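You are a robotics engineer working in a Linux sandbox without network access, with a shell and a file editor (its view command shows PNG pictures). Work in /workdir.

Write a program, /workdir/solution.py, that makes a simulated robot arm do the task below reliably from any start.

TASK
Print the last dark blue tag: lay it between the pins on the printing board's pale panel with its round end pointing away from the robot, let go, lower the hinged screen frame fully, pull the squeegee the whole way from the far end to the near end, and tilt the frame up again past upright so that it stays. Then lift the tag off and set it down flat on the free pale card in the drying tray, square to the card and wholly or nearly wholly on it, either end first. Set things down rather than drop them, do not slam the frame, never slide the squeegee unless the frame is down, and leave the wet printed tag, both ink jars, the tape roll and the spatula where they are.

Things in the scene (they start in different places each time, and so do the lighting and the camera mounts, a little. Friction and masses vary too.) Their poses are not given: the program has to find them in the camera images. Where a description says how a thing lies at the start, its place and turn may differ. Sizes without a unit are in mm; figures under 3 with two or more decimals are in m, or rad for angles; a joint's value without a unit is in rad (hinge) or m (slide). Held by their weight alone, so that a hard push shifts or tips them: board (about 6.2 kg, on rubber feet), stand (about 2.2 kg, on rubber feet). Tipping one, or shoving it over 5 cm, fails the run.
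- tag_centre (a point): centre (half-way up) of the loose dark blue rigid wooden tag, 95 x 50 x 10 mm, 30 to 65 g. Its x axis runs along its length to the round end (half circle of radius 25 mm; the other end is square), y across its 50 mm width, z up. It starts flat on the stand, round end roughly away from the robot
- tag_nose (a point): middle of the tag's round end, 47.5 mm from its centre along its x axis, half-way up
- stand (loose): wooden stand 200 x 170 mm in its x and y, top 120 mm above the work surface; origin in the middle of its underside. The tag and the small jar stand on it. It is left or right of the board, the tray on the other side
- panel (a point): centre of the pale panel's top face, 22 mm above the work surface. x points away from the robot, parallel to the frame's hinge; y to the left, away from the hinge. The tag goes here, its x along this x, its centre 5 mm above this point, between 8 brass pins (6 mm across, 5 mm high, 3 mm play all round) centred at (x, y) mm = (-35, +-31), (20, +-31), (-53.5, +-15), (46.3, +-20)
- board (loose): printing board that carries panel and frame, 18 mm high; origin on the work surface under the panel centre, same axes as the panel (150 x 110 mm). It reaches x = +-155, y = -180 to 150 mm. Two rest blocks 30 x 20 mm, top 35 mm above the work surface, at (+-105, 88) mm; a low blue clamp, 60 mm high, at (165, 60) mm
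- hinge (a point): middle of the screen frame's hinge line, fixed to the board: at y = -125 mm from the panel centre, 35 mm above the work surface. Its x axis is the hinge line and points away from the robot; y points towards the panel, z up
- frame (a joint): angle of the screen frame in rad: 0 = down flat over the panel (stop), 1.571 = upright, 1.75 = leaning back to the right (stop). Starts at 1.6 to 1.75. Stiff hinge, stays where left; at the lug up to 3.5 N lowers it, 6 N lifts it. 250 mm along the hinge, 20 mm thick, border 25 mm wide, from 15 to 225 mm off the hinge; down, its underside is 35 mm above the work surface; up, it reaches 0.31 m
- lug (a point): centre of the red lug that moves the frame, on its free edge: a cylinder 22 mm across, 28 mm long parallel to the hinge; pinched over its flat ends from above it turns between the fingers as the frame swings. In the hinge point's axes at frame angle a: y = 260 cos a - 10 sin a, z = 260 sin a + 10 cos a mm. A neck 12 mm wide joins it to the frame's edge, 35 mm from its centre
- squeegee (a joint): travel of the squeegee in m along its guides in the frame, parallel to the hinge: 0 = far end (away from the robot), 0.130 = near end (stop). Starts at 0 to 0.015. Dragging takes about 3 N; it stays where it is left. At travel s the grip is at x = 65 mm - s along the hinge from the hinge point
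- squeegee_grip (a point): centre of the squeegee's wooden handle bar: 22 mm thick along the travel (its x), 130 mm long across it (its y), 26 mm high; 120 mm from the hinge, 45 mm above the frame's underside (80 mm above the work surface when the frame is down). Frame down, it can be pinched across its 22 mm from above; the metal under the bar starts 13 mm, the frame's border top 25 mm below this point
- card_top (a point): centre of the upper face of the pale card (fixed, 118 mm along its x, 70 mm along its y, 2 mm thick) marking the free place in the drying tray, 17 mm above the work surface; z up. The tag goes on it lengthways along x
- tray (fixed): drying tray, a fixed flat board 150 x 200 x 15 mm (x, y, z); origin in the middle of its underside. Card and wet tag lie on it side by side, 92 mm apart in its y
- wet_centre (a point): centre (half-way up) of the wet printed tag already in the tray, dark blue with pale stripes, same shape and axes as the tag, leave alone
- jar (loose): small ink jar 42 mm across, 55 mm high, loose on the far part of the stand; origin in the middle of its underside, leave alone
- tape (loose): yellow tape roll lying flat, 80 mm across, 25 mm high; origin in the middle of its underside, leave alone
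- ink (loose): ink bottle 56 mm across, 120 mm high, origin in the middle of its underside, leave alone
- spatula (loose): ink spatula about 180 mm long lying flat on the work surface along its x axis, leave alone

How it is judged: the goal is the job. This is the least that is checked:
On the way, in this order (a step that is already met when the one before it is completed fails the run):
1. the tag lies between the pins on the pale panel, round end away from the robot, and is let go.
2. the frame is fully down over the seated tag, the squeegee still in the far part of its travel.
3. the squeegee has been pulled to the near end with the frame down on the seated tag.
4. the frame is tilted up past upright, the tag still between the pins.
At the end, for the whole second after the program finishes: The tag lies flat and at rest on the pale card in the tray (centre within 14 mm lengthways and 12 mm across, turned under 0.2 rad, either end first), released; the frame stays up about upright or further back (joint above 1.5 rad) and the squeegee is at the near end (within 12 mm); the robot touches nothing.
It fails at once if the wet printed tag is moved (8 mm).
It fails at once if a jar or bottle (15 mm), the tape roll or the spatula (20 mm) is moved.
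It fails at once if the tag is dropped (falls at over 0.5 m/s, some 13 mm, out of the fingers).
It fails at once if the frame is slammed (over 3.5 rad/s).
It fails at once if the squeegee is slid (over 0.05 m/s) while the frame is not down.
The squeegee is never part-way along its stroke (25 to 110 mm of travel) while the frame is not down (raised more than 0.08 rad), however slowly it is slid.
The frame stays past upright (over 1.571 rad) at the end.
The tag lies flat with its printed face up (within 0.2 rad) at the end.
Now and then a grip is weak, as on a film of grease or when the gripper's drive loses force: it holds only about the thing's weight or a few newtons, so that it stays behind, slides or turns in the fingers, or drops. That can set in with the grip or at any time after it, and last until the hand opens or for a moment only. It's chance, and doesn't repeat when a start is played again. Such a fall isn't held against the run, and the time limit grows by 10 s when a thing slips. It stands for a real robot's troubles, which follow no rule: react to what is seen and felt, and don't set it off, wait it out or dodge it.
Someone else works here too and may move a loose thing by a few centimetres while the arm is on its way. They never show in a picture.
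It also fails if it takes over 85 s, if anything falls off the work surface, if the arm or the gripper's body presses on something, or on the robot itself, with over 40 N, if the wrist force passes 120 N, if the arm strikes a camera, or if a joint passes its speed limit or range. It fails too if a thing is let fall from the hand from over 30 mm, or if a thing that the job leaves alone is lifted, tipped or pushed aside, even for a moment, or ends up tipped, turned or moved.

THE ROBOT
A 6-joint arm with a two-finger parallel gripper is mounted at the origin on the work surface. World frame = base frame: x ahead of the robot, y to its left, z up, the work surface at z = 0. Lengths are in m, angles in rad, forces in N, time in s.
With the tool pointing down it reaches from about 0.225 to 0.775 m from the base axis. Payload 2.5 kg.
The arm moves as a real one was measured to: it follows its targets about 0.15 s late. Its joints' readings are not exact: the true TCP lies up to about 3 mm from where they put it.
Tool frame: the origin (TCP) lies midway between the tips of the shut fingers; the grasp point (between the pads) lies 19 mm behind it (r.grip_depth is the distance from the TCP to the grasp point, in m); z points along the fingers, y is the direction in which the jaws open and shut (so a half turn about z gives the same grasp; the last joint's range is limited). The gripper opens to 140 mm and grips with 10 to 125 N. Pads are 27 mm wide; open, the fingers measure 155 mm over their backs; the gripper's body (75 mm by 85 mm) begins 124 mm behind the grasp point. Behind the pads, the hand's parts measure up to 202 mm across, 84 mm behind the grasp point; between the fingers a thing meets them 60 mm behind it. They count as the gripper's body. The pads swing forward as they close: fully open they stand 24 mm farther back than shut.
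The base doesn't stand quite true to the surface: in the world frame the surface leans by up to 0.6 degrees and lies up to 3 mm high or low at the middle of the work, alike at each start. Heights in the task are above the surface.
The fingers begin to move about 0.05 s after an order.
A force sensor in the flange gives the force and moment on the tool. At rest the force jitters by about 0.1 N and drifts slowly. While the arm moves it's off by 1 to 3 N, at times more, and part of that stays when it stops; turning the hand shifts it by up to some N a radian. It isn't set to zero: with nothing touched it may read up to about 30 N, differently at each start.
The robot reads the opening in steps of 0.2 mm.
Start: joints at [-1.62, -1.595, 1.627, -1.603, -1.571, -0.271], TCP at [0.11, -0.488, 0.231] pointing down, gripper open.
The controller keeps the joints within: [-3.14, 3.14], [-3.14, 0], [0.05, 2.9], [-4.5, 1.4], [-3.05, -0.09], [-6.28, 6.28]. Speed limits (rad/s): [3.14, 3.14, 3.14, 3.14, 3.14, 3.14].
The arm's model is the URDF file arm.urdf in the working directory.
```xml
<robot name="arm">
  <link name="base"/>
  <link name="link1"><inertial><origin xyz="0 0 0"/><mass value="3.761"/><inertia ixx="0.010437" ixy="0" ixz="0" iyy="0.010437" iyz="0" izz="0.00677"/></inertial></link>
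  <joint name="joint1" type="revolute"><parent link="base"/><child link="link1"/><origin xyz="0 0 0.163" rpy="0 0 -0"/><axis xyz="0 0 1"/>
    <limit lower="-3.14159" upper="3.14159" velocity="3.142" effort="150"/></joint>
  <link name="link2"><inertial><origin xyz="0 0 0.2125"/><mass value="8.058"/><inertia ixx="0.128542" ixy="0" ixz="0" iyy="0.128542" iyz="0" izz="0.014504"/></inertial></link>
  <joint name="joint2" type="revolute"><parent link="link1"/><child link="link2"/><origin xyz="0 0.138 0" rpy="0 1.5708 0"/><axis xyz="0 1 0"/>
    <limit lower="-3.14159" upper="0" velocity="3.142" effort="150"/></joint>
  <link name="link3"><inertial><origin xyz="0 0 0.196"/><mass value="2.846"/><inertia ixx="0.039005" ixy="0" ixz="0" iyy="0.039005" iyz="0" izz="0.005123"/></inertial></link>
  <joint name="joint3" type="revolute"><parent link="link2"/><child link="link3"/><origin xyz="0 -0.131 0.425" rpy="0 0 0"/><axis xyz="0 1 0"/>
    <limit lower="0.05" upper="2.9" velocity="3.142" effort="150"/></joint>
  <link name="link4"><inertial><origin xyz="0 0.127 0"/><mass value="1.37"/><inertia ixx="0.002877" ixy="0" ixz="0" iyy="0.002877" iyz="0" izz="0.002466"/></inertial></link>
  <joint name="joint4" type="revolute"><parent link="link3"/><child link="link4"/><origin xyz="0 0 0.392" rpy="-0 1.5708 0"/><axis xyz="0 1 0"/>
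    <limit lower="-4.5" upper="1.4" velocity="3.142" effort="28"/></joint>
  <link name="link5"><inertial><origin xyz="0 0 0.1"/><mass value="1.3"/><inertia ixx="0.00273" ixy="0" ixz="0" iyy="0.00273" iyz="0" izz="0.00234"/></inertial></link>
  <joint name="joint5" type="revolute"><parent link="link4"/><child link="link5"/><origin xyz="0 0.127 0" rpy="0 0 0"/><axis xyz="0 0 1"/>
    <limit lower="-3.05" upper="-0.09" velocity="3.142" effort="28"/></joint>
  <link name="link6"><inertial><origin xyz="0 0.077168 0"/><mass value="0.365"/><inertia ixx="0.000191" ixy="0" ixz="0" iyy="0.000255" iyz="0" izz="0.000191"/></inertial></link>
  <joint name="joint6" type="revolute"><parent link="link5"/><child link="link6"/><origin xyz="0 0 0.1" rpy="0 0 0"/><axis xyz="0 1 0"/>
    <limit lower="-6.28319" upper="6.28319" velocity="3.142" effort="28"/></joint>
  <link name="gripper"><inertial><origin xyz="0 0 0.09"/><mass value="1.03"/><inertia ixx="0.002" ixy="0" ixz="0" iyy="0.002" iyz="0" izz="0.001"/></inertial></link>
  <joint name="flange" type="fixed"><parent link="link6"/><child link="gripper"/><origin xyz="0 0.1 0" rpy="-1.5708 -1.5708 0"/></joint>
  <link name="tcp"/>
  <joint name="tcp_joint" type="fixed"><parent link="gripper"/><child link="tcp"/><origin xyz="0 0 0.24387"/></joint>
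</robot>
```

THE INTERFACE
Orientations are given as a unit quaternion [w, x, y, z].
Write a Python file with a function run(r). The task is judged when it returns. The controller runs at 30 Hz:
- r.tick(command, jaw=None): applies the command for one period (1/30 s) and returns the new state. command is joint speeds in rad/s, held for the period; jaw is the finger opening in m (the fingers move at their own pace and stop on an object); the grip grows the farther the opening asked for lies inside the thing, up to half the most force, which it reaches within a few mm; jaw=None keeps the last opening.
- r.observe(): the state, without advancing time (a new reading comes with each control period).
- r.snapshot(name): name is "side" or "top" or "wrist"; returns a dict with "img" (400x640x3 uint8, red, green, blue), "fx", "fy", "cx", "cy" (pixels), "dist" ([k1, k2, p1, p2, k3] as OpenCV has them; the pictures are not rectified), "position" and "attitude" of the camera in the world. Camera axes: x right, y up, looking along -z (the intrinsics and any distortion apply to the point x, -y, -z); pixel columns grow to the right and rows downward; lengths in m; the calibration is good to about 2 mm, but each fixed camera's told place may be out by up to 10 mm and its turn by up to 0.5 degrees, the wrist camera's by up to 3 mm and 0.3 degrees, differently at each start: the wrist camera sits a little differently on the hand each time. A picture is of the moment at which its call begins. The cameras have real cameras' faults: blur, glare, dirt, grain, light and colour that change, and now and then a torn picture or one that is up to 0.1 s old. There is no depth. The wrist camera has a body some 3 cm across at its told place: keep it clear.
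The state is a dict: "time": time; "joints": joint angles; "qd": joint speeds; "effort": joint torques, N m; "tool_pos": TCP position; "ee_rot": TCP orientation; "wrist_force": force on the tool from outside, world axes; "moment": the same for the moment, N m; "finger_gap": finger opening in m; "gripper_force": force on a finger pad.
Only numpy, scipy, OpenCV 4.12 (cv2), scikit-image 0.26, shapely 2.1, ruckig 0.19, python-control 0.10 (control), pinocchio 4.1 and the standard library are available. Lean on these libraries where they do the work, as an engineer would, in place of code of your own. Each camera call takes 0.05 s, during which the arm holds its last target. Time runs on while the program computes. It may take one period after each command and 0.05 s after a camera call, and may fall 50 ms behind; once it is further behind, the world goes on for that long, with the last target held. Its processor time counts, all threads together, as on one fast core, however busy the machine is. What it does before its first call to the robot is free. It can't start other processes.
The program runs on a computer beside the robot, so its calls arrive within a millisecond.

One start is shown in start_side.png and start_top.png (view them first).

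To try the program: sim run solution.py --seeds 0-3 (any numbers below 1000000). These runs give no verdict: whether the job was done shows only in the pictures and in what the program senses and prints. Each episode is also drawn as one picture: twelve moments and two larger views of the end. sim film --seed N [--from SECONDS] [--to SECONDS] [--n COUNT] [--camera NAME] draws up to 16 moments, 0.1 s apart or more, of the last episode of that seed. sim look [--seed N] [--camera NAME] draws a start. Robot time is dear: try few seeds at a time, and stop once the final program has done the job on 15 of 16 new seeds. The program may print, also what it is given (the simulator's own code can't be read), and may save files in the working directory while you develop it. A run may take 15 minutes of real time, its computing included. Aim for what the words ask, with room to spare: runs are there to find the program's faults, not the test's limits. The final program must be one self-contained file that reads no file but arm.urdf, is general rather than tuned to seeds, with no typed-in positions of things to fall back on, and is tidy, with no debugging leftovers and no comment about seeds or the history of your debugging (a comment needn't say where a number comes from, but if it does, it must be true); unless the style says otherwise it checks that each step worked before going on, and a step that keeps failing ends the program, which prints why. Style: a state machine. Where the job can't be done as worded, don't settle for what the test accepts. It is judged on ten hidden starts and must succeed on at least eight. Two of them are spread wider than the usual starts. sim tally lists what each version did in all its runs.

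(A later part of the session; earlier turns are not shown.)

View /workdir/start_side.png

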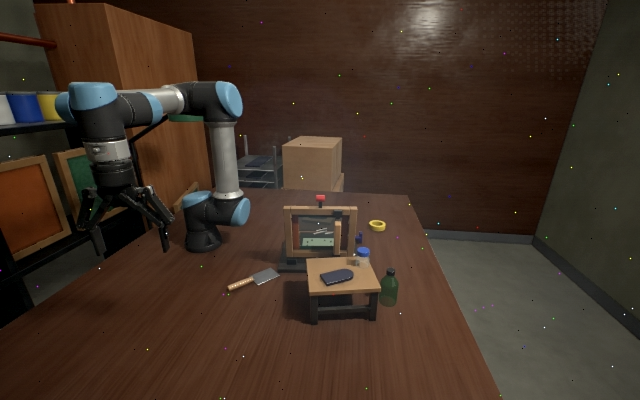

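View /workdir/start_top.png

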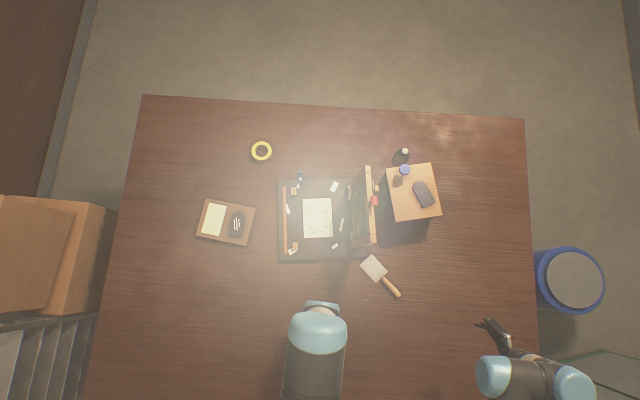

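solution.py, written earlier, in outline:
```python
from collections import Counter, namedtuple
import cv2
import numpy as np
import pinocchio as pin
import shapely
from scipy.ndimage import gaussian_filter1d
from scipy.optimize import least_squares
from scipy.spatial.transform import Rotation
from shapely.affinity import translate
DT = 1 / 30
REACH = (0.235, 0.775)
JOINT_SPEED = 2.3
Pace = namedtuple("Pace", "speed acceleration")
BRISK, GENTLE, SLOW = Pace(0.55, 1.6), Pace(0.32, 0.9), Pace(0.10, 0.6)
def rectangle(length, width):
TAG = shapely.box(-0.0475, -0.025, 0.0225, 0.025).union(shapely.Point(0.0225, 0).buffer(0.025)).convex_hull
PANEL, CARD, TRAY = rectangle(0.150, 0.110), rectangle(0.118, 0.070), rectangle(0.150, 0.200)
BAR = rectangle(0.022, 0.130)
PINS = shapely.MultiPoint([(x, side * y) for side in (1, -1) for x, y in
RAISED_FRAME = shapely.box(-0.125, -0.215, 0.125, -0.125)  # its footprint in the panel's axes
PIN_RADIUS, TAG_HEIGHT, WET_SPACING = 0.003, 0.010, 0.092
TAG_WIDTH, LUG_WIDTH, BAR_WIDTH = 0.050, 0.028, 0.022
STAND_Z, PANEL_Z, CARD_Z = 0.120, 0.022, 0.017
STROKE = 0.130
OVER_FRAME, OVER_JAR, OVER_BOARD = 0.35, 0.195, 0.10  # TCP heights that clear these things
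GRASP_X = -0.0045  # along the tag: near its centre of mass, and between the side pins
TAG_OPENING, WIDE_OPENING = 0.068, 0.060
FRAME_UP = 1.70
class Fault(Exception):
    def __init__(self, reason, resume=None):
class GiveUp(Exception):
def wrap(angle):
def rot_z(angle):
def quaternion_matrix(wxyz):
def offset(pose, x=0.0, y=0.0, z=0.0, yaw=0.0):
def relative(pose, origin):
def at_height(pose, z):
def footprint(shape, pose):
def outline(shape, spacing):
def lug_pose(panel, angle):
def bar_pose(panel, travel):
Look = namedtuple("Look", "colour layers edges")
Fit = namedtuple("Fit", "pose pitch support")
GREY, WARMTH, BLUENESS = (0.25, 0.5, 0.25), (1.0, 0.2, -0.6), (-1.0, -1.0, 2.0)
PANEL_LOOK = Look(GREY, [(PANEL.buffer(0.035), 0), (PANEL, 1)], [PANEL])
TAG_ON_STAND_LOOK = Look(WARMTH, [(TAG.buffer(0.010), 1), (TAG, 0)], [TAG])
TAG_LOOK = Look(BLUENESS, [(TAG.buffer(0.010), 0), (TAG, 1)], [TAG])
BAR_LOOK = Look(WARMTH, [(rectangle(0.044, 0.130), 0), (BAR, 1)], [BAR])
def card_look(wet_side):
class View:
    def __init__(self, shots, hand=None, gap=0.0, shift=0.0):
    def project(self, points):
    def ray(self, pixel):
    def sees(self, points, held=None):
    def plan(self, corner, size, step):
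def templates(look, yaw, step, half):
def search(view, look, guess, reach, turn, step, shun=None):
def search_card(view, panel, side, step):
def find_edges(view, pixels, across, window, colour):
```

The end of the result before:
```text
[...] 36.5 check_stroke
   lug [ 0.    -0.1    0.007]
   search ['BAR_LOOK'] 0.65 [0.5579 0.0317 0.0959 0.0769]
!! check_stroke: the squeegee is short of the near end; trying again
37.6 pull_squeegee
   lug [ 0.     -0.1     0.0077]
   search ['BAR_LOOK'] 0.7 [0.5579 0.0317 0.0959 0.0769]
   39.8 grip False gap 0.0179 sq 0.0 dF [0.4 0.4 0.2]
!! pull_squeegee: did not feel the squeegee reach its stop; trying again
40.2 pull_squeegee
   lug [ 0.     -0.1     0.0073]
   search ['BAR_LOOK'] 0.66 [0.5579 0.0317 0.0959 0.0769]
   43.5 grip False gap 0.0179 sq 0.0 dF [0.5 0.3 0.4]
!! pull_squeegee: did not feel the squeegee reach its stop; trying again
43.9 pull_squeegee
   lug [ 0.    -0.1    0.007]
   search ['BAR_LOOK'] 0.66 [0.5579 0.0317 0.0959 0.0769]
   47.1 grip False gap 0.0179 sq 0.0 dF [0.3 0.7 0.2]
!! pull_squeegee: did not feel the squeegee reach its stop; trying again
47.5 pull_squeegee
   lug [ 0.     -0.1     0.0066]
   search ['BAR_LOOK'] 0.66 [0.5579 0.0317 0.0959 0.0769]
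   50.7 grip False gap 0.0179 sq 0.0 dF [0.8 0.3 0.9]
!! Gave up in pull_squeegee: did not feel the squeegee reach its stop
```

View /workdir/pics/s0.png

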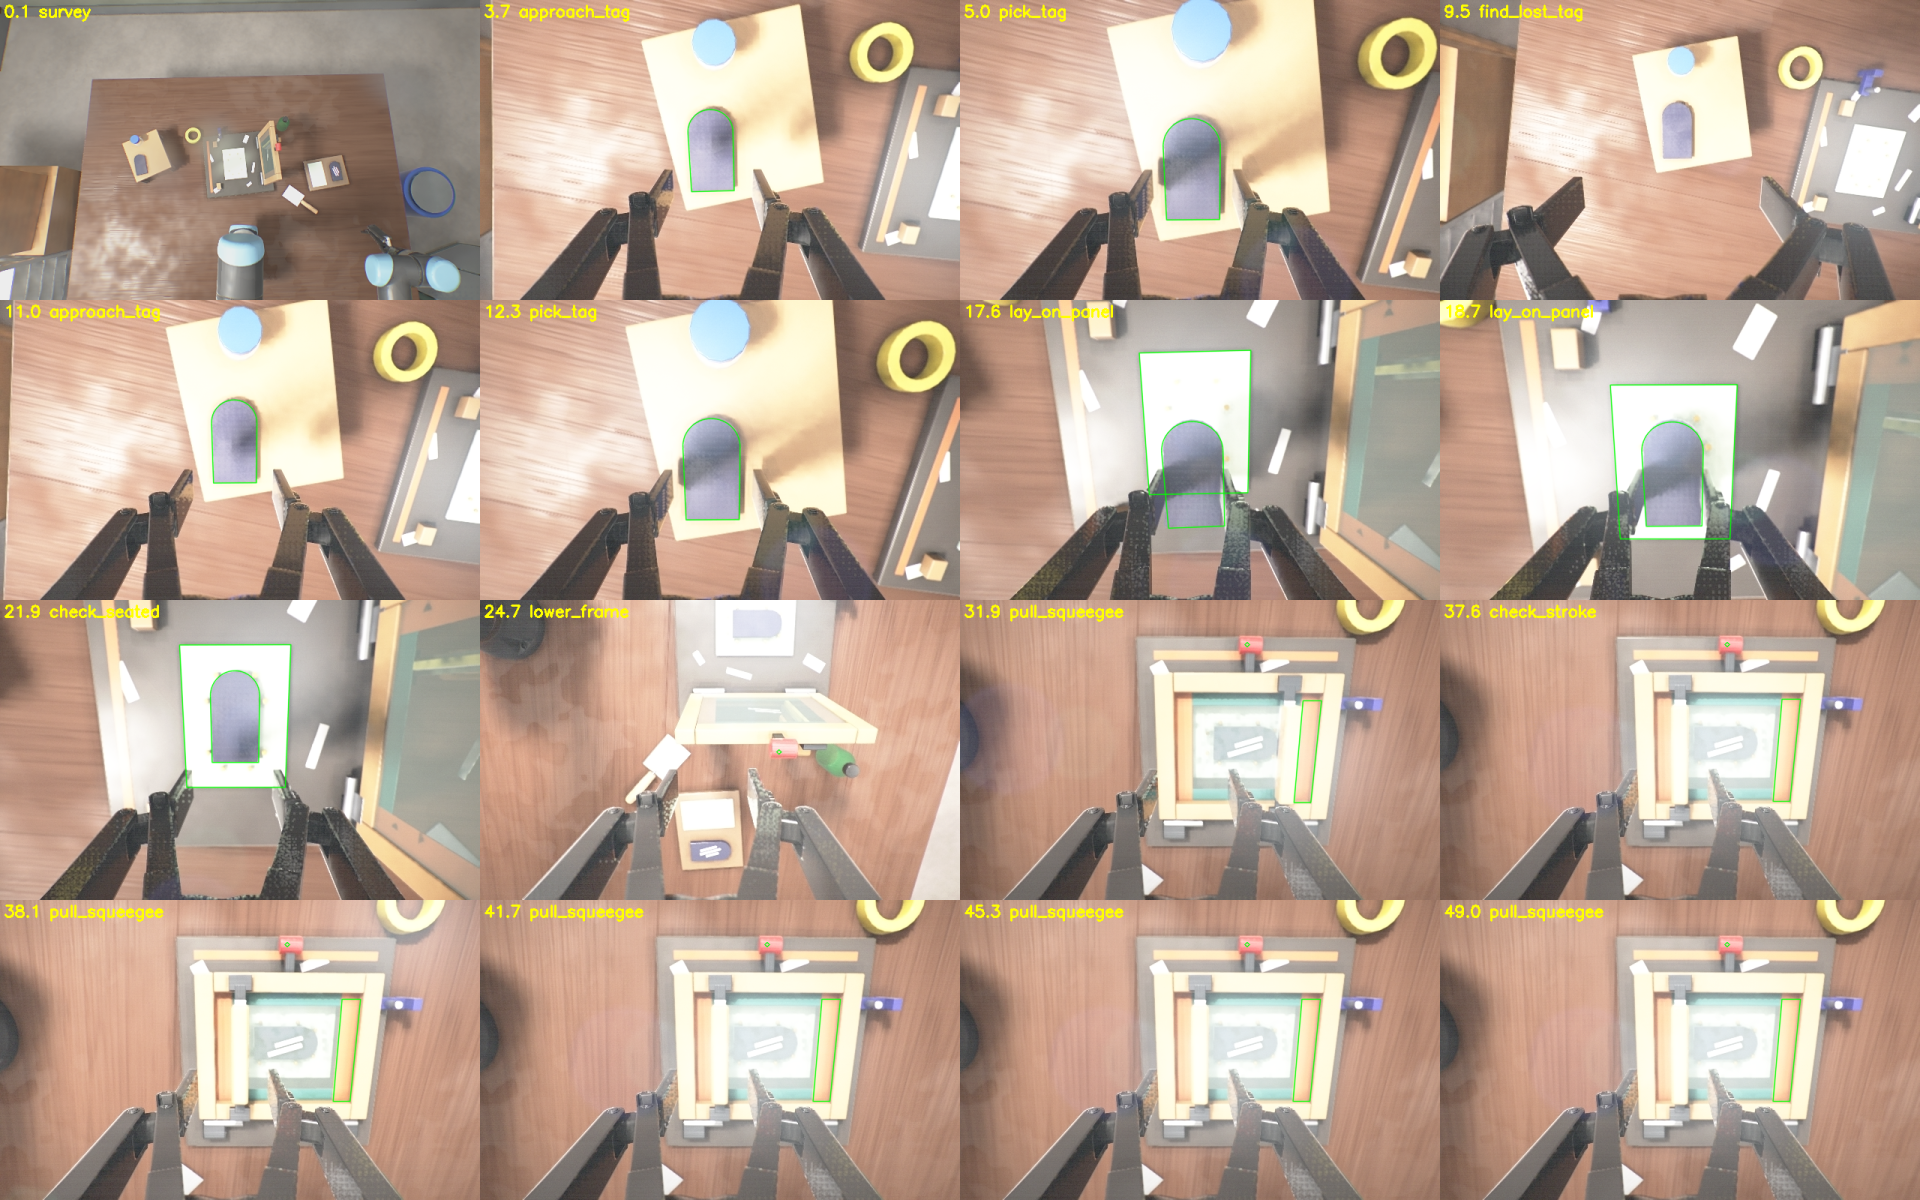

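```bash
cd /workdir; cat > ld.py <<'E'
from solution import *
import pickle
np.set_printoptions(precision=4,suppress=True,linewidth=200)
def load(s):
    L=pickle.load(open(f'd/s{s}.pkl','rb')); V=[]
    for v in L['views']:
        V.append(View([v['shot']]*3,*v['args'])); V[-1].state=v['state']; V[-1].t=v['t']
    return V,np.array(L['trace'])
E
cat > t2.py <<'E'
from ld import *
V,T=load(0)
P=np.array([0.492,0.0277,0.0224,0.0769])
for i in (6,7,8,9):
    for zp in (1e-4,.004): print(i,'panel',fit_outline(V[i],[PANEL],P,GREY,z_play=zp,held=TAG if i<8 else None))
for i in (6,7):
    for pp in (1e-4,.05):
        F=fit_outline(V[i],[TAG],offset(V[i].hand,x=.005,z=.0105),BLUENESS,.01,1e-4,pp); print(i,relative(F.pose,V[i].hand),F[1:])
for i in (4,5): print(i,fit_outline(V[i],[TAG],np.array([.478,.4516,.1326,.23]),BLUENESS,.01,1e-4))
print(fit_outline(V[8],[TAG],offset(P,z=.01),BLUENESS,.01,1e-4))
for a,b,k in ((13.3,14.7,2),(20.1,20.9,1),(25.7,30.3,3),(33.1,36.5,3)): print(T[(T[:,0]>a)&(T[:,0]<b)][::k,:12])
def cr(v,box,s,pts=()):
    im=cv2.resize(v.img[box[1]:box[3],box[0]:box[2],::-1].astype(np.uint8),None,fx=s,fy=s,interpolation=cv2.INTER_CUBIC)
    for p in pts: cv2.circle(im,np.int32((v.project(p[:3])-box[:2]+.5)*s),3,(0,200,0),-1)
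    return im
a=cr(V[8],(240,60,390,240),4,[offset(P,p.x,p.y,.005) for p in PINS.geoms])
b=cr(V[9],(320,110,470,290),4,[lug_pose(P,a) for a in (1.7,1.75)])
c=cr(V[10],(330,20,480,200),4,[lug_pose(P,0),bar_pose(P,0),offset(bar_pose(P,0),y=.065)])
def plan(v,z):
    g=np.stack(np.meshgrid(np.arange(-.15,.15,.0005),np.arange(.16,-.14,-.0005)[:600],[z]),-1)[:,:,0]@rot_z(P[3]).T+(P[0],P[1],0)
    return cv2.remap(v.img,np.float32(v.project(g)),None,cv2.INTER_CUBIC)[...,::-1].clip(0,255).astype(np.uint8)
cv2.imwrite('pics/m.png',np.vstack([np.hstack([a,b,c]),np.hstack([plan(V[10],.058),plan(V[11],.058),plan(V[11],.093)])]))
E
python3 t2.py
```

View /workdir/pics/m.png

```text
6 panel Fit(pose=array([0.4924, 0.0258, 0.0224, 0.0762]), pitch=np.float64(-3.923706178994812e-07), support=np.float64(1.0))
6 panel Fit(pose=array([0.4924, 0.0258, 0.0243, 0.0758]), pitch=np.float64(-1.206072721547163e-07), support=np.float64(1.0))
7 panel Fit(pose=array([0.4925, 0.0282, 0.0224, 0.0759]), pitch=np.float64(1.0984903354703895e-06), support=np.float64(0.96))
7 panel Fit(pose=array([0.4929, 0.0281, 0.0247, 0.0767]), pitch=np.float64(1.7441613193612792e-06), support=np.float64(1.0))
8 panel Fit(pose=array([0.4918, 0.0277, 0.0224, 0.077 ]), pitch=np.float64(9.109236389160524e-07), support=np.float64(1.0))
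8 panel Fit(pose=array([0.492 , 0.0277, 0.0247, 0.0769]), pitch=np.float64(2.0061720186574135e-07), support=np.float64(1.0))
9 panel Fit(pose=array([0.4941, 0.0215, 0.0224, 0.0776]), pitch=np.float64(-2.4179271031131376e-07), support=np.float64(1.0))
9 panel Fit(pose=array([0.4937, 0.0209, 0.0259, 0.0769]), pitch=np.float64(-1.54817766022417e-07), support=np.float64(1.0))
6 [ 0.0051  0.0008  0.0105 -0.0926] (np.float64(-1.561980571680074e-07), np.float64(0.7142857142857143))
6 [ 0.0047 -0.0021  0.0105  0.0388] (np.float64(-0.07589365232007803), np.float64(0.8095238095238095))
7 [ 0.0051 -0.0017  0.0105  0.1138] (np.float64(-2.46291819353318e-07), np.float64(0.5227272727272727))
7 [0.0047 0.0005 0.0105 0.0071] (np.float64(-0.11247740739570547), np.float64(0.8292682926829268))
4 Fit(pose=array([0.4796, 0.4518, 0.1326, 0.2314]), pitch=np.float64(-5.320591241857303e-08), support=np.float64(0.8876404494382022))
5 Fit(pose=array([0.4799, 0.4517, 0.1326, 0.2314]), pitch=np.float64(-5.184618643149719e-07), support=np.float64(0.8539325842696629))
Fit(pose=array([0.4951, 0.0282, 0.0324, 0.0757]), pitch=np.float64(-2.2699490331853772e-07), support=np.float64(0.8876404494382022))
[[ 13.3333   0.4735   0.4505   0.1199   1.3254  13.135  -30.5333   0.0681   0.       0.4735   0.4505   0.1178]
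 [ 13.4      0.4735   0.4505   0.1189   1.416   13.2946 -30.3612   0.0681   0.       0.4735   0.4505   0.1167]
 [ 13.4667   0.4735   0.4507   0.1182  -2.3694  11.1796 -18.6477   0.0681   5.9789   0.4735   0.4505   0.1184]
 [ 13.5333   0.4735   0.4507   0.1183  -0.8137  11.7159 -23.965    0.0681   3.3306   0.4735   0.4505   0.1189]
 [ 13.6      0.4735   0.4505   0.1186   1.1626  12.9991 -30.4634   0.0681   0.1268   0.4735   0.4505   0.1206]
 [ 13.6667   0.4735   0.4505   0.1193   1.9528  13.361  -30.954    0.0681   0.       0.4735   0.4505   0.1217]
 [ 13.7333   0.4735   0.4505   0.1205   2.1203  13.4691 -30.4906   0.0681   0.       0.4735   0.4505   0.1219]
 [ 13.8      0.4735   0.4506   0.1213   1.6586  12.9573 -30.6367   0.0609   0.       0.4735   0.4505   0.1219]
 [ 13.8667   0.4735   0.4505   0.1217   1.6647  13.3114 -30.6115   0.0567   0.       0.4735   0.4505   0.1219]
 [ 13.9333   0.4735   0.4506   0.1218   1.8331  13.7447 -30.5071   0.0526   0.       0.4735   0.4505   0.1219]
 [ 14.       0.4735   0.4506   0.1219  -0.0512  13.5019 -25.5458   0.0491  15.8353   0.4735   0.4505   0.1219]
 [ 14.0667   0.4735   0.4507   0.1223  -1.2322  12.2827 -23.727    0.0466  58.1393   0.4735   0.4505   0.1219]
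 [ 14.1333   0.4735   0.4507   0.1224  -0.08    12.6367 -25.0069   0.0464  61.3879   0.4735   0.4505   0.1219]
 [ 14.2      0.4735   0.4507   0.1224  -0.0325  12.7836 -25.0692   0.0464  61.389    0.4735   0.4505   0.1219]
 [ 14.2667   0.4735   0.4507   0.1224  -0.7343  12.3456 -24.7591   0.0464  61.3903   0.4735   0.4505   0.1219]
 [ 14.3333   0.4735   0.4507   0.1224  -0.17    12.7041 -25.0354   0.0464  61.3924   0.4735   0.4505   0.122 ]
 [ 14.4      0.4735   0.4507   0.1224   0.7903  12.9206 -27.3879   0.0464  61.5531   0.4735   0.4505   0.1235]
 [ 14.4667   0.4734   0.4505   0.1227   1.939   13.1717 -31.7874   0.0464  61.9107   0.4735   0.4505   0.1268]
 [ 14.5333   0.4734   0.4505   0.1243   2.2223  13.4276 -31.5719   0.0464  61.916    0.4735   0.4505   0.1308]
 [ 14.6      0.4734   0.4505   0.1272   1.9462  13.6358 -31.6056   0.0464  61.918    0.4735   0.4505   0.1332]
 [ 14.6667   0.4735   0.4505   0.1303   1.8932  13.2442 -31.077    0.0464  61.9188   0.4735   0.4505   0.1339]]
[[ 20.125    0.4886   0.0272   0.0247   1.9273  14.277  -30.5983   0.0464  61.9299   0.4886   0.0272   0.0225]
 [ 20.1583   0.4886   0.0272   0.0241   2.4259  14.1619 -30.8157   0.0464  61.9298   0.4886   0.0272   0.022 ]
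 [ 20.1917   0.4886   0.0272   0.0236   2.3402  14.2609 -30.4696   0.0464  61.9299   0.4886   0.0272   0.0215]
 [ 20.225    0.4886   0.0272   0.0231   1.6331  14.3339 -31.0186   0.0464  61.9295   0.4886   0.0272   0.0209]
 [ 20.2583   0.4886   0.0272   0.0225   2.358   14.3583 -30.8354   0.0464  61.9299   0.4886   0.0272   0.0204]
 [ 20.2917   0.4886   0.0272   0.022    2.1384  14.0806 -30.8839   0.0464  61.9299   0.4886   0.0272   0.0199]
 [ 20.325    0.4888   0.0271   0.0217   0.2403  14.9516 -17.164    0.0464  63.0603   0.4886   0.0272   0.0193]
 [ 20.3583   0.4892   0.027    0.0216  -1.0667  14.8173 -11.3443   0.0464  63.5485   0.4886   0.0272   0.0217]
 [ 20.3917   0.4895   0.0269   0.0216  -0.2669  14.3709 -12.8043   0.0464  63.3833   0.4886   0.0272   0.0217]
 [ 20.425    0.4894   0.0269   0.0217   2.6986  13.6536 -22.1406   0.0464  62.6723   0.4886   0.0272   0.0217]
 [ 20.4583   0.4893   0.027    0.0217   3.1177  13.8207 -25.5676   0.0464  62.3569   0.4886   0.0272   0.0217]
 [ 20.4917   0.4892   0.027    0.0218   2.6015  13.7975 -27.033    0.0464  62.2531   0.4886   0.0272   0.0217]
 [ 20.525    0.4891   0.027    0.0218   3.0309  13.7715 -27.4287   0.0464  62.1862   0.4886   0.0272   0.0217]
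 [ 20.5583   0.4889   0.0271   0.0218   2.4605  14.1422 -31.2402   0.0477  39.9764   0.4886   0.0272   0.0217]
 [ 20.5917   0.4887   0.0272   0.0217   2.9351  14.1023 -31.2065   0.0491  17.4183   0.4886   0.0272   0.0217]
 [ 20.625    0.4887   0.0272   0.0216   2.3149  14.544  -30.8951   0.0504   0.       0.4886   0.0272   0.0217]
 [ 20.6583   0.4886   0.0272   0.0216   2.3342  14.3086 -30.8596   0.0517   0.       0.4886   0.0272   0.0217]
 [ 20.6917   0.4886   0.0272   0.0216   2.7208  14.181  -30.1416   0.0533   0.       0.4886   0.0272   0.0217]
 [ 20.725    0.4886   0.0272   0.0217   2.1     14.5311 -30.656    0.0562   0.       0.4886   0.0272   0.0217]
 [ 20.7583   0.4886   0.0272   0.0217   2.8696  14.2024 -30.5377   0.0638   0.       0.4886   0.0272   0.0217]
 [ 20.7917   0.4886   0.0272   0.0217   2.5461  14.0092 -30.7889   0.0676   0.       0.4886   0.0272   0.0217]
 [ 20.825    0.4886   0.0272   0.0217   2.3576  13.9328 -30.538    0.0679   0.       0.4886   0.0272   0.0217]
 [ 20.8583   0.4886   0.0272   0.0217   2.5919  14.0835 -30.4537   0.0681   0.       0.4886   0.0272   0.0217]
 [ 20.8917   0.4886   0.0272   0.0217   2.3923  13.9628 -30.6471   0.0681   0.       0.4886   0.0272   0.0223]]
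[[ 25.7167   0.5065  -0.162    0.2763   5.4856   6.5917 -30.3294   0.06     0.       0.5066  -0.1621   0.2757]
 [ 25.8167   0.5066  -0.1621   0.2759   5.6938   6.0917 -30.0373   0.0576   0.       0.5066  -0.1621   0.2757]
 [ 25.9167   0.5074  -0.162    0.2761  26.4977   7.6258 -33.5649   0.0356   9.9685   0.5066  -0.1621   0.2757]
 [ 26.0167   0.5087  -0.1619   0.2763  28.3844   6.9418 -29.3984   0.0291  10.6409   0.5066  -0.1621   0.2757]
 [ 26.1167   0.5086  -0.1619   0.2765  23.8299   7.016  -27.7526   0.0264  34.6777   0.5066  -0.1621   0.2757]
 [ 26.2167   0.5086  -0.1619   0.2765  23.8169   7.1455 -27.9466   0.0264  34.7298   0.5066  -0.1621   0.2757]
 [ 26.3167   0.5086  -0.1619   0.2766  23.8385   5.9132 -28.4627   0.0264  34.6568   0.507   -0.1606   0.2761]
 [ 26.4167   0.5087  -0.1611   0.2767  21.8276   1.6438 -29.9209   0.0262  34.6485   0.5074  -0.1555   0.2773]
 [ 26.5167   0.5086  -0.1573   0.2776  17.6957   1.3485 -31.074    0.0262  34.6432   0.5072  -0.1465   0.2793]
 [ 26.6167   0.5082  -0.1498   0.2791  13.4683   0.1448 -31.329    0.0262  34.6665   0.5066  -0.1336   0.2815]
 [ 26.7167   0.5074  -0.1382   0.2809  10.9465  -0.5593 -32.1276   0.0262  34.655    0.5055  -0.1166   0.2833]
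 [ 26.8167   0.5063  -0.1227   0.2826   7.6455  -0.4323 -33.367    0.0262  34.5457   0.5041  -0.0971   0.284 ]
 [ 26.9167   0.5048  -0.1044   0.2835   7.7912   0.8978 -35.0258   0.0262  34.4284   0.5026  -0.0774   0.2832]
 [ 27.0167   0.5034  -0.0851   0.2831   7.3841  -1.1085 -33.7994   0.0262  34.3728   0.501   -0.0578   0.2808]
 [ 27.1167   0.5018  -0.0656   0.2813   7.2958   0.9046 -34.3061   0.0262  34.3944   0.4996  -0.0384   0.277 ]
 [ 27.2167   0.5003  -0.0462   0.278    5.0792   0.1821 -32.2116   0.0262  34.5004   0.4981  -0.0194   0.2717]
 [ 27.3167   0.4987  -0.0271   0.2733   4.9545   1.4951 -31.3765   0.0262  34.619    0.4967  -0.0008   0.265 ]
 [ 27.4167   0.4972  -0.0084   0.2671   2.3474   0.8007 -28.7135   0.0262  34.7618   0.4953   0.0172   0.2569]
 [ 27.5167   0.4958   0.0099   0.2596   3.0002   2.6129 -27.2319   0.0262  34.8796   0.4939   0.0345   0.2476]
 [ 27.6167   0.4943   0.0275   0.2508   1.0864   2.8419 -26.2748   0.0262  35.0112   0.4925   0.0511   0.2369]
 [ 27.7167   0.4929   0.0445   0.2406   0.118    3.8878 -26.6607   0.0262  35.1483   0.4911   0.0669   0.225 ]
 [ 27.8167   0.4915   0.0606   0.2292   0.7831   4.7932 -25.1875   0.0262  35.2866   0.4898   0.0817   0.212 ]
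 [ 27.9167   0.4902   0.0759   0.2166   0.8544   3.9113 -25.2813   0.0262  35.4237   0.4886   0.0954   0.1978]
 [ 28.0167   0.489    0.0901   0.2029   1.1044   6.4631 -24.426    0.0262  35.561    0.4874   0.1081   0.1827]
 [ 28.1167   0.4878   0.1033   0.1881  -0.2259   7.2934 -24.1802   0.0262  35.6697   0.4864   0.1196   0.1666]
 [ 28.2167   0.4867   0.1153   0.1723  -0.8471   8.8591 -24.2819   0.0262  35.792    0.4855   0.1298   0.1497]
 [ 28.3167   0.4857   0.1261   0.1557  -0.3347   9.5372 -24.1911   0.0262  35.895    0.4846   0.1388   0.1321]
 [ 28.4167   0.4849   0.1357   0.1384  -1.1192   9.2532 -23.4141   0.0262  35.9769   0.4838   0.1465   0.1138]
 [ 28.5167   0.4841   0.1439   0.1203  -0.3084   8.3152 -25.6316   0.0262  36.0432   0.4831   0.1527   0.0951]
 [ 28.6167   0.4834   0.1507   0.1018   1.8406  10.5148 -26.1603   0.0262  36.1034   0.4827   0.1572   0.0773]
 [ 28.7167   0.4828   0.1558   0.084    3.303   11.357  -26.6443   0.0262  36.1367   0.4824   0.16     0.063 ]
 [ 28.8167   0.4825   0.1591   0.0688   3.1949   8.9497 -27.9135   0.0262  36.1525   0.4823   0.1615   0.0526]
 [ 28.9167   0.4822   0.1611   0.0571   4.1976   9.5822 -27.718    0.0262  36.1615   0.4822   0.1622   0.046 ]
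 [ 29.0167   0.4821   0.1621   0.0492   5.1283   9.977  -26.8618   0.0262  36.1666   0.4822   0.1625   0.0434]
 [ 29.1167   0.4821   0.1626   0.0452   5.4389   8.8772 -27.4164   0.0262  36.1775   0.4822   0.1626   0.0427]
 [ 29.2167   0.4821   0.1627   0.0434   4.5133   8.1759 -27.8493   0.0262  36.1824   0.4822   0.1627   0.0411]
 [ 29.3167   0.4821   0.1629   0.0418   3.9852   8.4946 -26.829    0.0262  36.1914   0.4822   0.1628   0.0395]
 [ 29.4167   0.4821   0.163    0.0402   4.2486   8.4972 -26.8364   0.0262  36.1907   0.4822   0.1629   0.0379]
 [ 29.5167   0.482    0.1631   0.0386   3.5436   9.5157 -27.2241   0.0262  36.1923   0.4821   0.163    0.0363]
 [ 29.6167   0.482    0.1632   0.037    3.3421   9.2883 -28.0138   0.0262  36.1988   0.4821   0.1632   0.0348]
 [ 29.7167   0.482    0.1633   0.0354   3.9723   8.6477 -27.8503   0.0262  36.1964   0.4821   0.1633   0.0332]
 [ 29.8167   0.482    0.1634   0.0338   3.6111   9.821  -27.322    0.0262  36.2033   0.4821   0.1633   0.0316]
 [ 29.9167   0.4822   0.1635   0.0331  -5.4078   7.7034  -5.2093   0.0262  38.2625   0.4821   0.1633   0.0333]
 [ 30.0167   0.482    0.1635   0.0333   6.0933   6.6911 -30.6759   0.0287   0.       0.4821   0.1633   0.0333]
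 [ 30.1167   0.4821   0.1633   0.0333   6.3183   6.0935 -30.3792   0.0332   0.       0.4821   0.1633   0.0333]
 [ 30.2167   0.4821   0.1633   0.0333   6.2473   5.8236 -29.8808   0.052    0.       0.4821   0.1633   0.0333]]
[[ 33.1333   0.5595   0.0279   0.0771   6.5712   6.5223 -30.5361   0.06     0.       0.5595   0.0279   0.0769]
 [ 33.2333   0.5594   0.0278   0.0769   1.6533   5.3399 -30.1      0.0502   0.6273   0.5595   0.0279   0.0769]
 [ 33.3333   0.5594   0.0278   0.0769   6.0704   6.4926 -29.6682   0.0273   0.3677   0.5595   0.0279   0.0769]
 [ 33.4333   0.5589   0.0278   0.0769  -5.5792   5.7789 -15.4151   0.0211  16.3606   0.5595   0.0279   0.0769]
 [ 33.5333   0.5588   0.0278   0.0771  -4.5316   5.8828 -19.1368   0.0195  42.6498   0.5595   0.0279   0.0769]
 [ 33.6333   0.5588   0.0278   0.0771  -4.5659   6.2139 -19.4611   0.0195  42.6382   0.5595   0.0279   0.0769]
 [ 33.7333   0.5588   0.0277   0.0771  -3.6137   6.3266 -20.2337   0.0195  42.5481   0.5584   0.0278   0.0772]
 [ 33.8333   0.5583   0.0277   0.0773   8.4666   5.8475 -31.2278   0.0195  41.9019   0.5545   0.0275   0.0774]
 [ 33.9333   0.5555   0.0275   0.0773   9.4235   5.3662 -33.5007   0.0195  41.8417   0.5476   0.0269   0.0774]
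 [ 34.0333   0.5497   0.027    0.0773   9.176    5.2751 -32.7884   0.0195  41.8379   0.5389   0.0263   0.0774]
 [ 34.1333   0.5418   0.0264   0.0773   8.9376   4.8003 -33.4659   0.0195  41.8418   0.53     0.0256   0.0774]
 [ 34.2333   0.5333   0.0257   0.0774   9.4785   4.75   -33.1199   0.0195  41.887    0.5212   0.0249   0.0773]
 [ 34.3333   0.5245   0.0249   0.0774   9.5036   5.2122 -33.2034   0.0195  41.9417   0.5123   0.0242   0.0773]
 [ 34.4333   0.5157   0.0242   0.0775   8.6272   5.0604 -31.9059   0.0195  41.9912   0.5034   0.0235   0.0773]
 [ 34.5333   0.5069   0.0235   0.0775   8.3722   5.0948 -31.2611   0.0195  42.0413   0.4946   0.0229   0.0773]
 [ 34.6333   0.4981   0.0228   0.0776   8.8444   4.8143 -30.7404   0.0195  42.0923   0.4857   0.0222   0.0773]
 [ 34.7333   0.4893   0.0221   0.0776   9.663    3.9085 -29.733    0.0195  42.1457   0.4769   0.0215   0.0773]
 [ 34.8333   0.4804   0.0214   0.0777   9.5827   5.1545 -28.9879   0.0195  42.202    0.468    0.0208   0.0773]
 [ 34.9333   0.4716   0.0207   0.0777   9.3733   4.6532 -29.6202   0.0195  42.2599   0.4592   0.0201   0.0773]
 [ 35.0333   0.4628   0.0199   0.0778   9.7248   3.8579 -29.1077   0.0195  42.3196   0.4503   0.0194   0.0773]
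 [ 35.1333   0.454    0.0192   0.0778  10.1729   2.9456 -27.6326   0.0195  42.3703   0.4425   0.0188   0.0774]
 [ 35.2333   0.4462   0.0186   0.0779   9.5395   3.7319 -26.6028   0.0195  42.4236   0.4376   0.0184   0.0774]
 [ 35.3333   0.4405   0.0181   0.0779   8.7796   3.5789 -26.7804   0.0195  42.4299   0.4356   0.0182   0.0775]
 [ 35.4333   0.4376   0.0179   0.078    9.1512   3.0608 -26.8413   0.0195  42.4354   0.435    0.0181   0.0775]
 [ 35.5333   0.4361   0.0177   0.078    9.2023   3.1518 -26.6111   0.0195  42.4566   0.4334   0.0179   0.0776]
 [ 35.6333   0.4345   0.0176   0.078    9.4265   3.8228 -27.3878   0.0195  42.4194   0.4318   0.0178   0.0776]
 [ 35.7333   0.4329   0.0174   0.0781   9.148    4.1098 -27.1122   0.0195  42.3795   0.4302   0.0176   0.0777]
 [ 35.8333   0.4313   0.0173   0.0781   8.7955   4.4803 -27.8938   0.0195  42.3516   0.4286   0.0175   0.0777]
 [ 35.9333   0.4297   0.0172   0.0781   8.7041   4.0556 -27.786    0.0195  42.3477   0.427    0.0174   0.0777]
 [ 36.0333   0.4284   0.0171   0.0782  16.6533   4.1322 -34.5406   0.0195  41.7756   0.4254   0.0172   0.0777]
 [ 36.1333   0.428    0.017    0.0782  25.3343   3.7461 -43.303    0.0195  41.2744   0.4282   0.0174   0.0776]
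 [ 36.2333   0.4284   0.0171   0.078   14.3876   4.9871 -36.309    0.022    3.6443   0.4282   0.0174   0.0776]
 [ 36.3333   0.428    0.0174   0.0776   6.4409   6.3795 -30.7561   0.0264   0.       0.4282   0.0174   0.0776]
 [ 36.4333   0.4281   0.0174   0.0776   6.488    6.2093 -30.7878   0.0452   0.       0.4282   0.0174   0.0776]]
```

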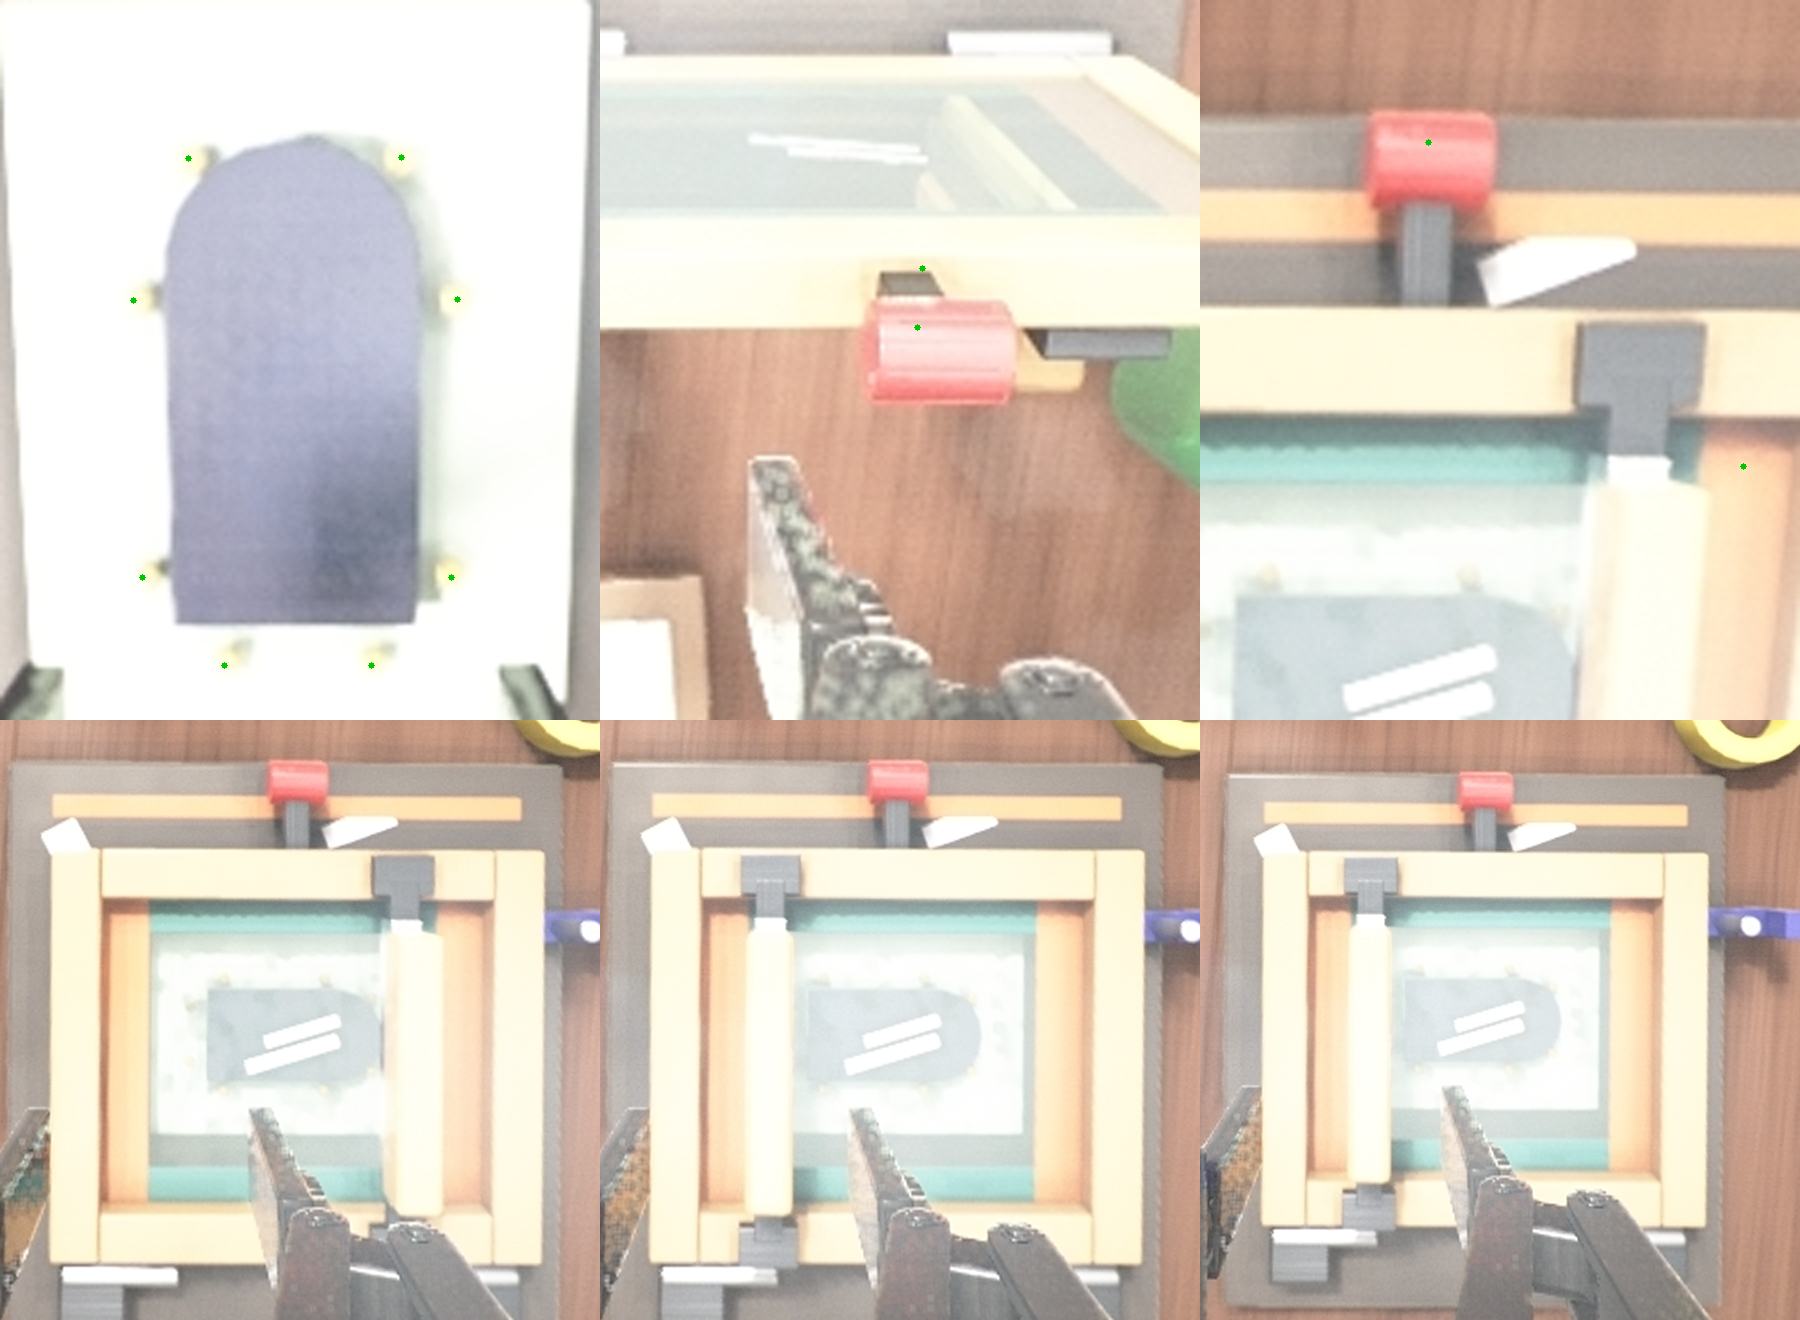

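```bash
cd /workdir; cat > t2.py <<'E'
from ld import *
import glob
V,T=load(0)
def meas(v,g,name):
    out=[]
    for pts,n in (([(.0475,y,0) for y in(-.002,0,.002)],(1,0,0)),([(-.0475,y,0) for y in(-.01,0,.01)],(-1,0,0)),([(x,.025,0) for x in(.018,.02,.022)],(0,1,0)),([(x,-.025,0) for x in(.018,.02,.022)],(0,-1,0))):
        W=np.array([offset(g,*p)[:3] for p in pts]); px=v.project(W); a=v.project(W+rot_z(g[3])@n*.001)-px; s=np.linalg.norm(a,axis=1,keepdims=True)
        out.append(np.mean(find_edges(v,px,a/s,9,BLUENESS)/s[:,0]))
    o=np.array(out); print(name,o.round(2),'len%+.2f wid%+.2f x %.2f y %.2f'%(o[0]+o[1],o[2]+o[3],(o[0]-o[1])/2+1e3*relative(g,v.hand)[0],(o[2]-o[3])/2))
for i in (4,5): meas(V[i],np.array([.4785,.4516,.132,.232]),i)
for i in (6,7): meas(V[i],offset(V[i].hand,x=.005,z=.010),i)
meas(V[8],np.array([.495,.028,.032,.076]),8)
for f in sorted(glob.glob('d/p1*')):
    D={l:(sh,p) for l,sh,p in pickle.load(open(f,'rb'))}
    for l in ('tag2','held','lug2','panel','panel2','card','card2'):
        sh,p=D[l]; v=View(sh,p,.046); g=offset(p,x=.004,z=.01)
        meas(v,at_height(g,.132) if l=='tag2' else g,l)
print(V[7].img[155:170,310].astype(int).T); print(V[5].img[148:168,310].astype(int).T);print(v.img[155:170,306].astype(int).T)
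cv2.imwrite('pics/m.png',np.hstack([cv2.resize(w.img[145:315,260:360,::-1].astype(np.uint8),None,fx=6,fy=6,interpolation=cv2.INTER_CUBIC) for w in (V[5],V[7],v)]))
E
python3 t2.py
```

View /workdir/pics/m.png

```text
4 [-0.39 -1.68 -1.15 -0.61] len-2.07 wid-1.76 x 18.07 y -0.27
5 [ 0.94 -1.98 -1.35 -0.48] len-1.05 wid-1.83 x 6.63 y -0.43
6 [ 0.79 -1.78 -2.65  0.66] len-0.99 wid-1.99 x 6.28 y -1.66
7 [ 0.74 -3.25 -0.76 -1.52] len-2.51 wid-2.29 x 7.00 y 0.38
8 [-1.01 -1.04  0.94  1.26] len-2.04 wid+2.20 x 46.63 y -0.16
tag2 [ 3.72 -2.76  0.89 -2.88] len+0.96 wid-1.99 x 7.24 y 1.88
held [ 1.29 -2.83 -2.66  0.76] len-1.54 wid-1.89 x 6.06 y -1.71
lug2 [ 0.94 -2.65 -1.48  0.92] len-1.71 wid-0.57 x 5.79 y -1.20
panel [ 1.14 -2.46 -2.65  0.15] len-1.32 wid-2.50 x 5.80 y -1.40
panel2 [ 1.04 -3.57 -2.71  0.61] len-2.53 wid-2.10 x 6.30 y -1.66
card [ 1.78 -2.21 -2.65  0.76] len-0.43 wid-1.89 x 6.00 y -1.71
card2 [ 1.53 -3.14 -2.76  0.41] len-1.60 wid-2.35 x 6.34 y -1.58
tag2 [-0.81 -0.99  5.17  1.05] len-1.79 wid+6.22 x 4.09 y 2.06
held [ 0.05 -1.35  0.61 -2.09] len-1.30 wid-1.47 x 4.70 y 1.35
lug2 [ 0.1  -1.6   0.61 -2.39] len-1.50 wid-1.78 x 4.85 y 1.50
panel [ 0.35 -2.03  0.46 -1.78] len-1.68 wid-1.32 x 5.19 y 1.12
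panel2 [-0.15 -1.85  0.46 -1.73] len-1.99 wid-1.27 x 4.85 y 1.09
card [ 0.69 -1.85  0.36 -1.58] len-1.15 wid-1.22 x 5.27 y 0.97
card2 [ 0.15 -2.03  0.66 -1.83] len-1.88 wid-1.17 x 5.09 y 1.25
[[251 249 247 240 221 201 193 197 196 196 196 194 195 191 195]
 [254 252 251 244 226 207 199 201 201 200 201 200 200 197 200]
 [249 247 247 244 230 219 216 223 225 225 225 223 225 222 226]]
[[255 255 255 248 242 217 203 195 185 176 181 184 184 180 177 178 175 177 176 178]
 [249 247 244 234 225 199 187 179 176 171 180 186 189 184 180 182 179 181 180 182]
 [230 229 225 216 209 185 177 174 177 179 197 207 213 209 206 208 204 206 205 206]]
[[177 177 177 174 175 175 162 119  87  86  80  84  80  79  74]
 [199 199 199 196 195 194 179 133  96  93  88  90  86  84  79]
 [182 182 182 178 180 182 173 132 102 104 100 103  99  97  93]]
```

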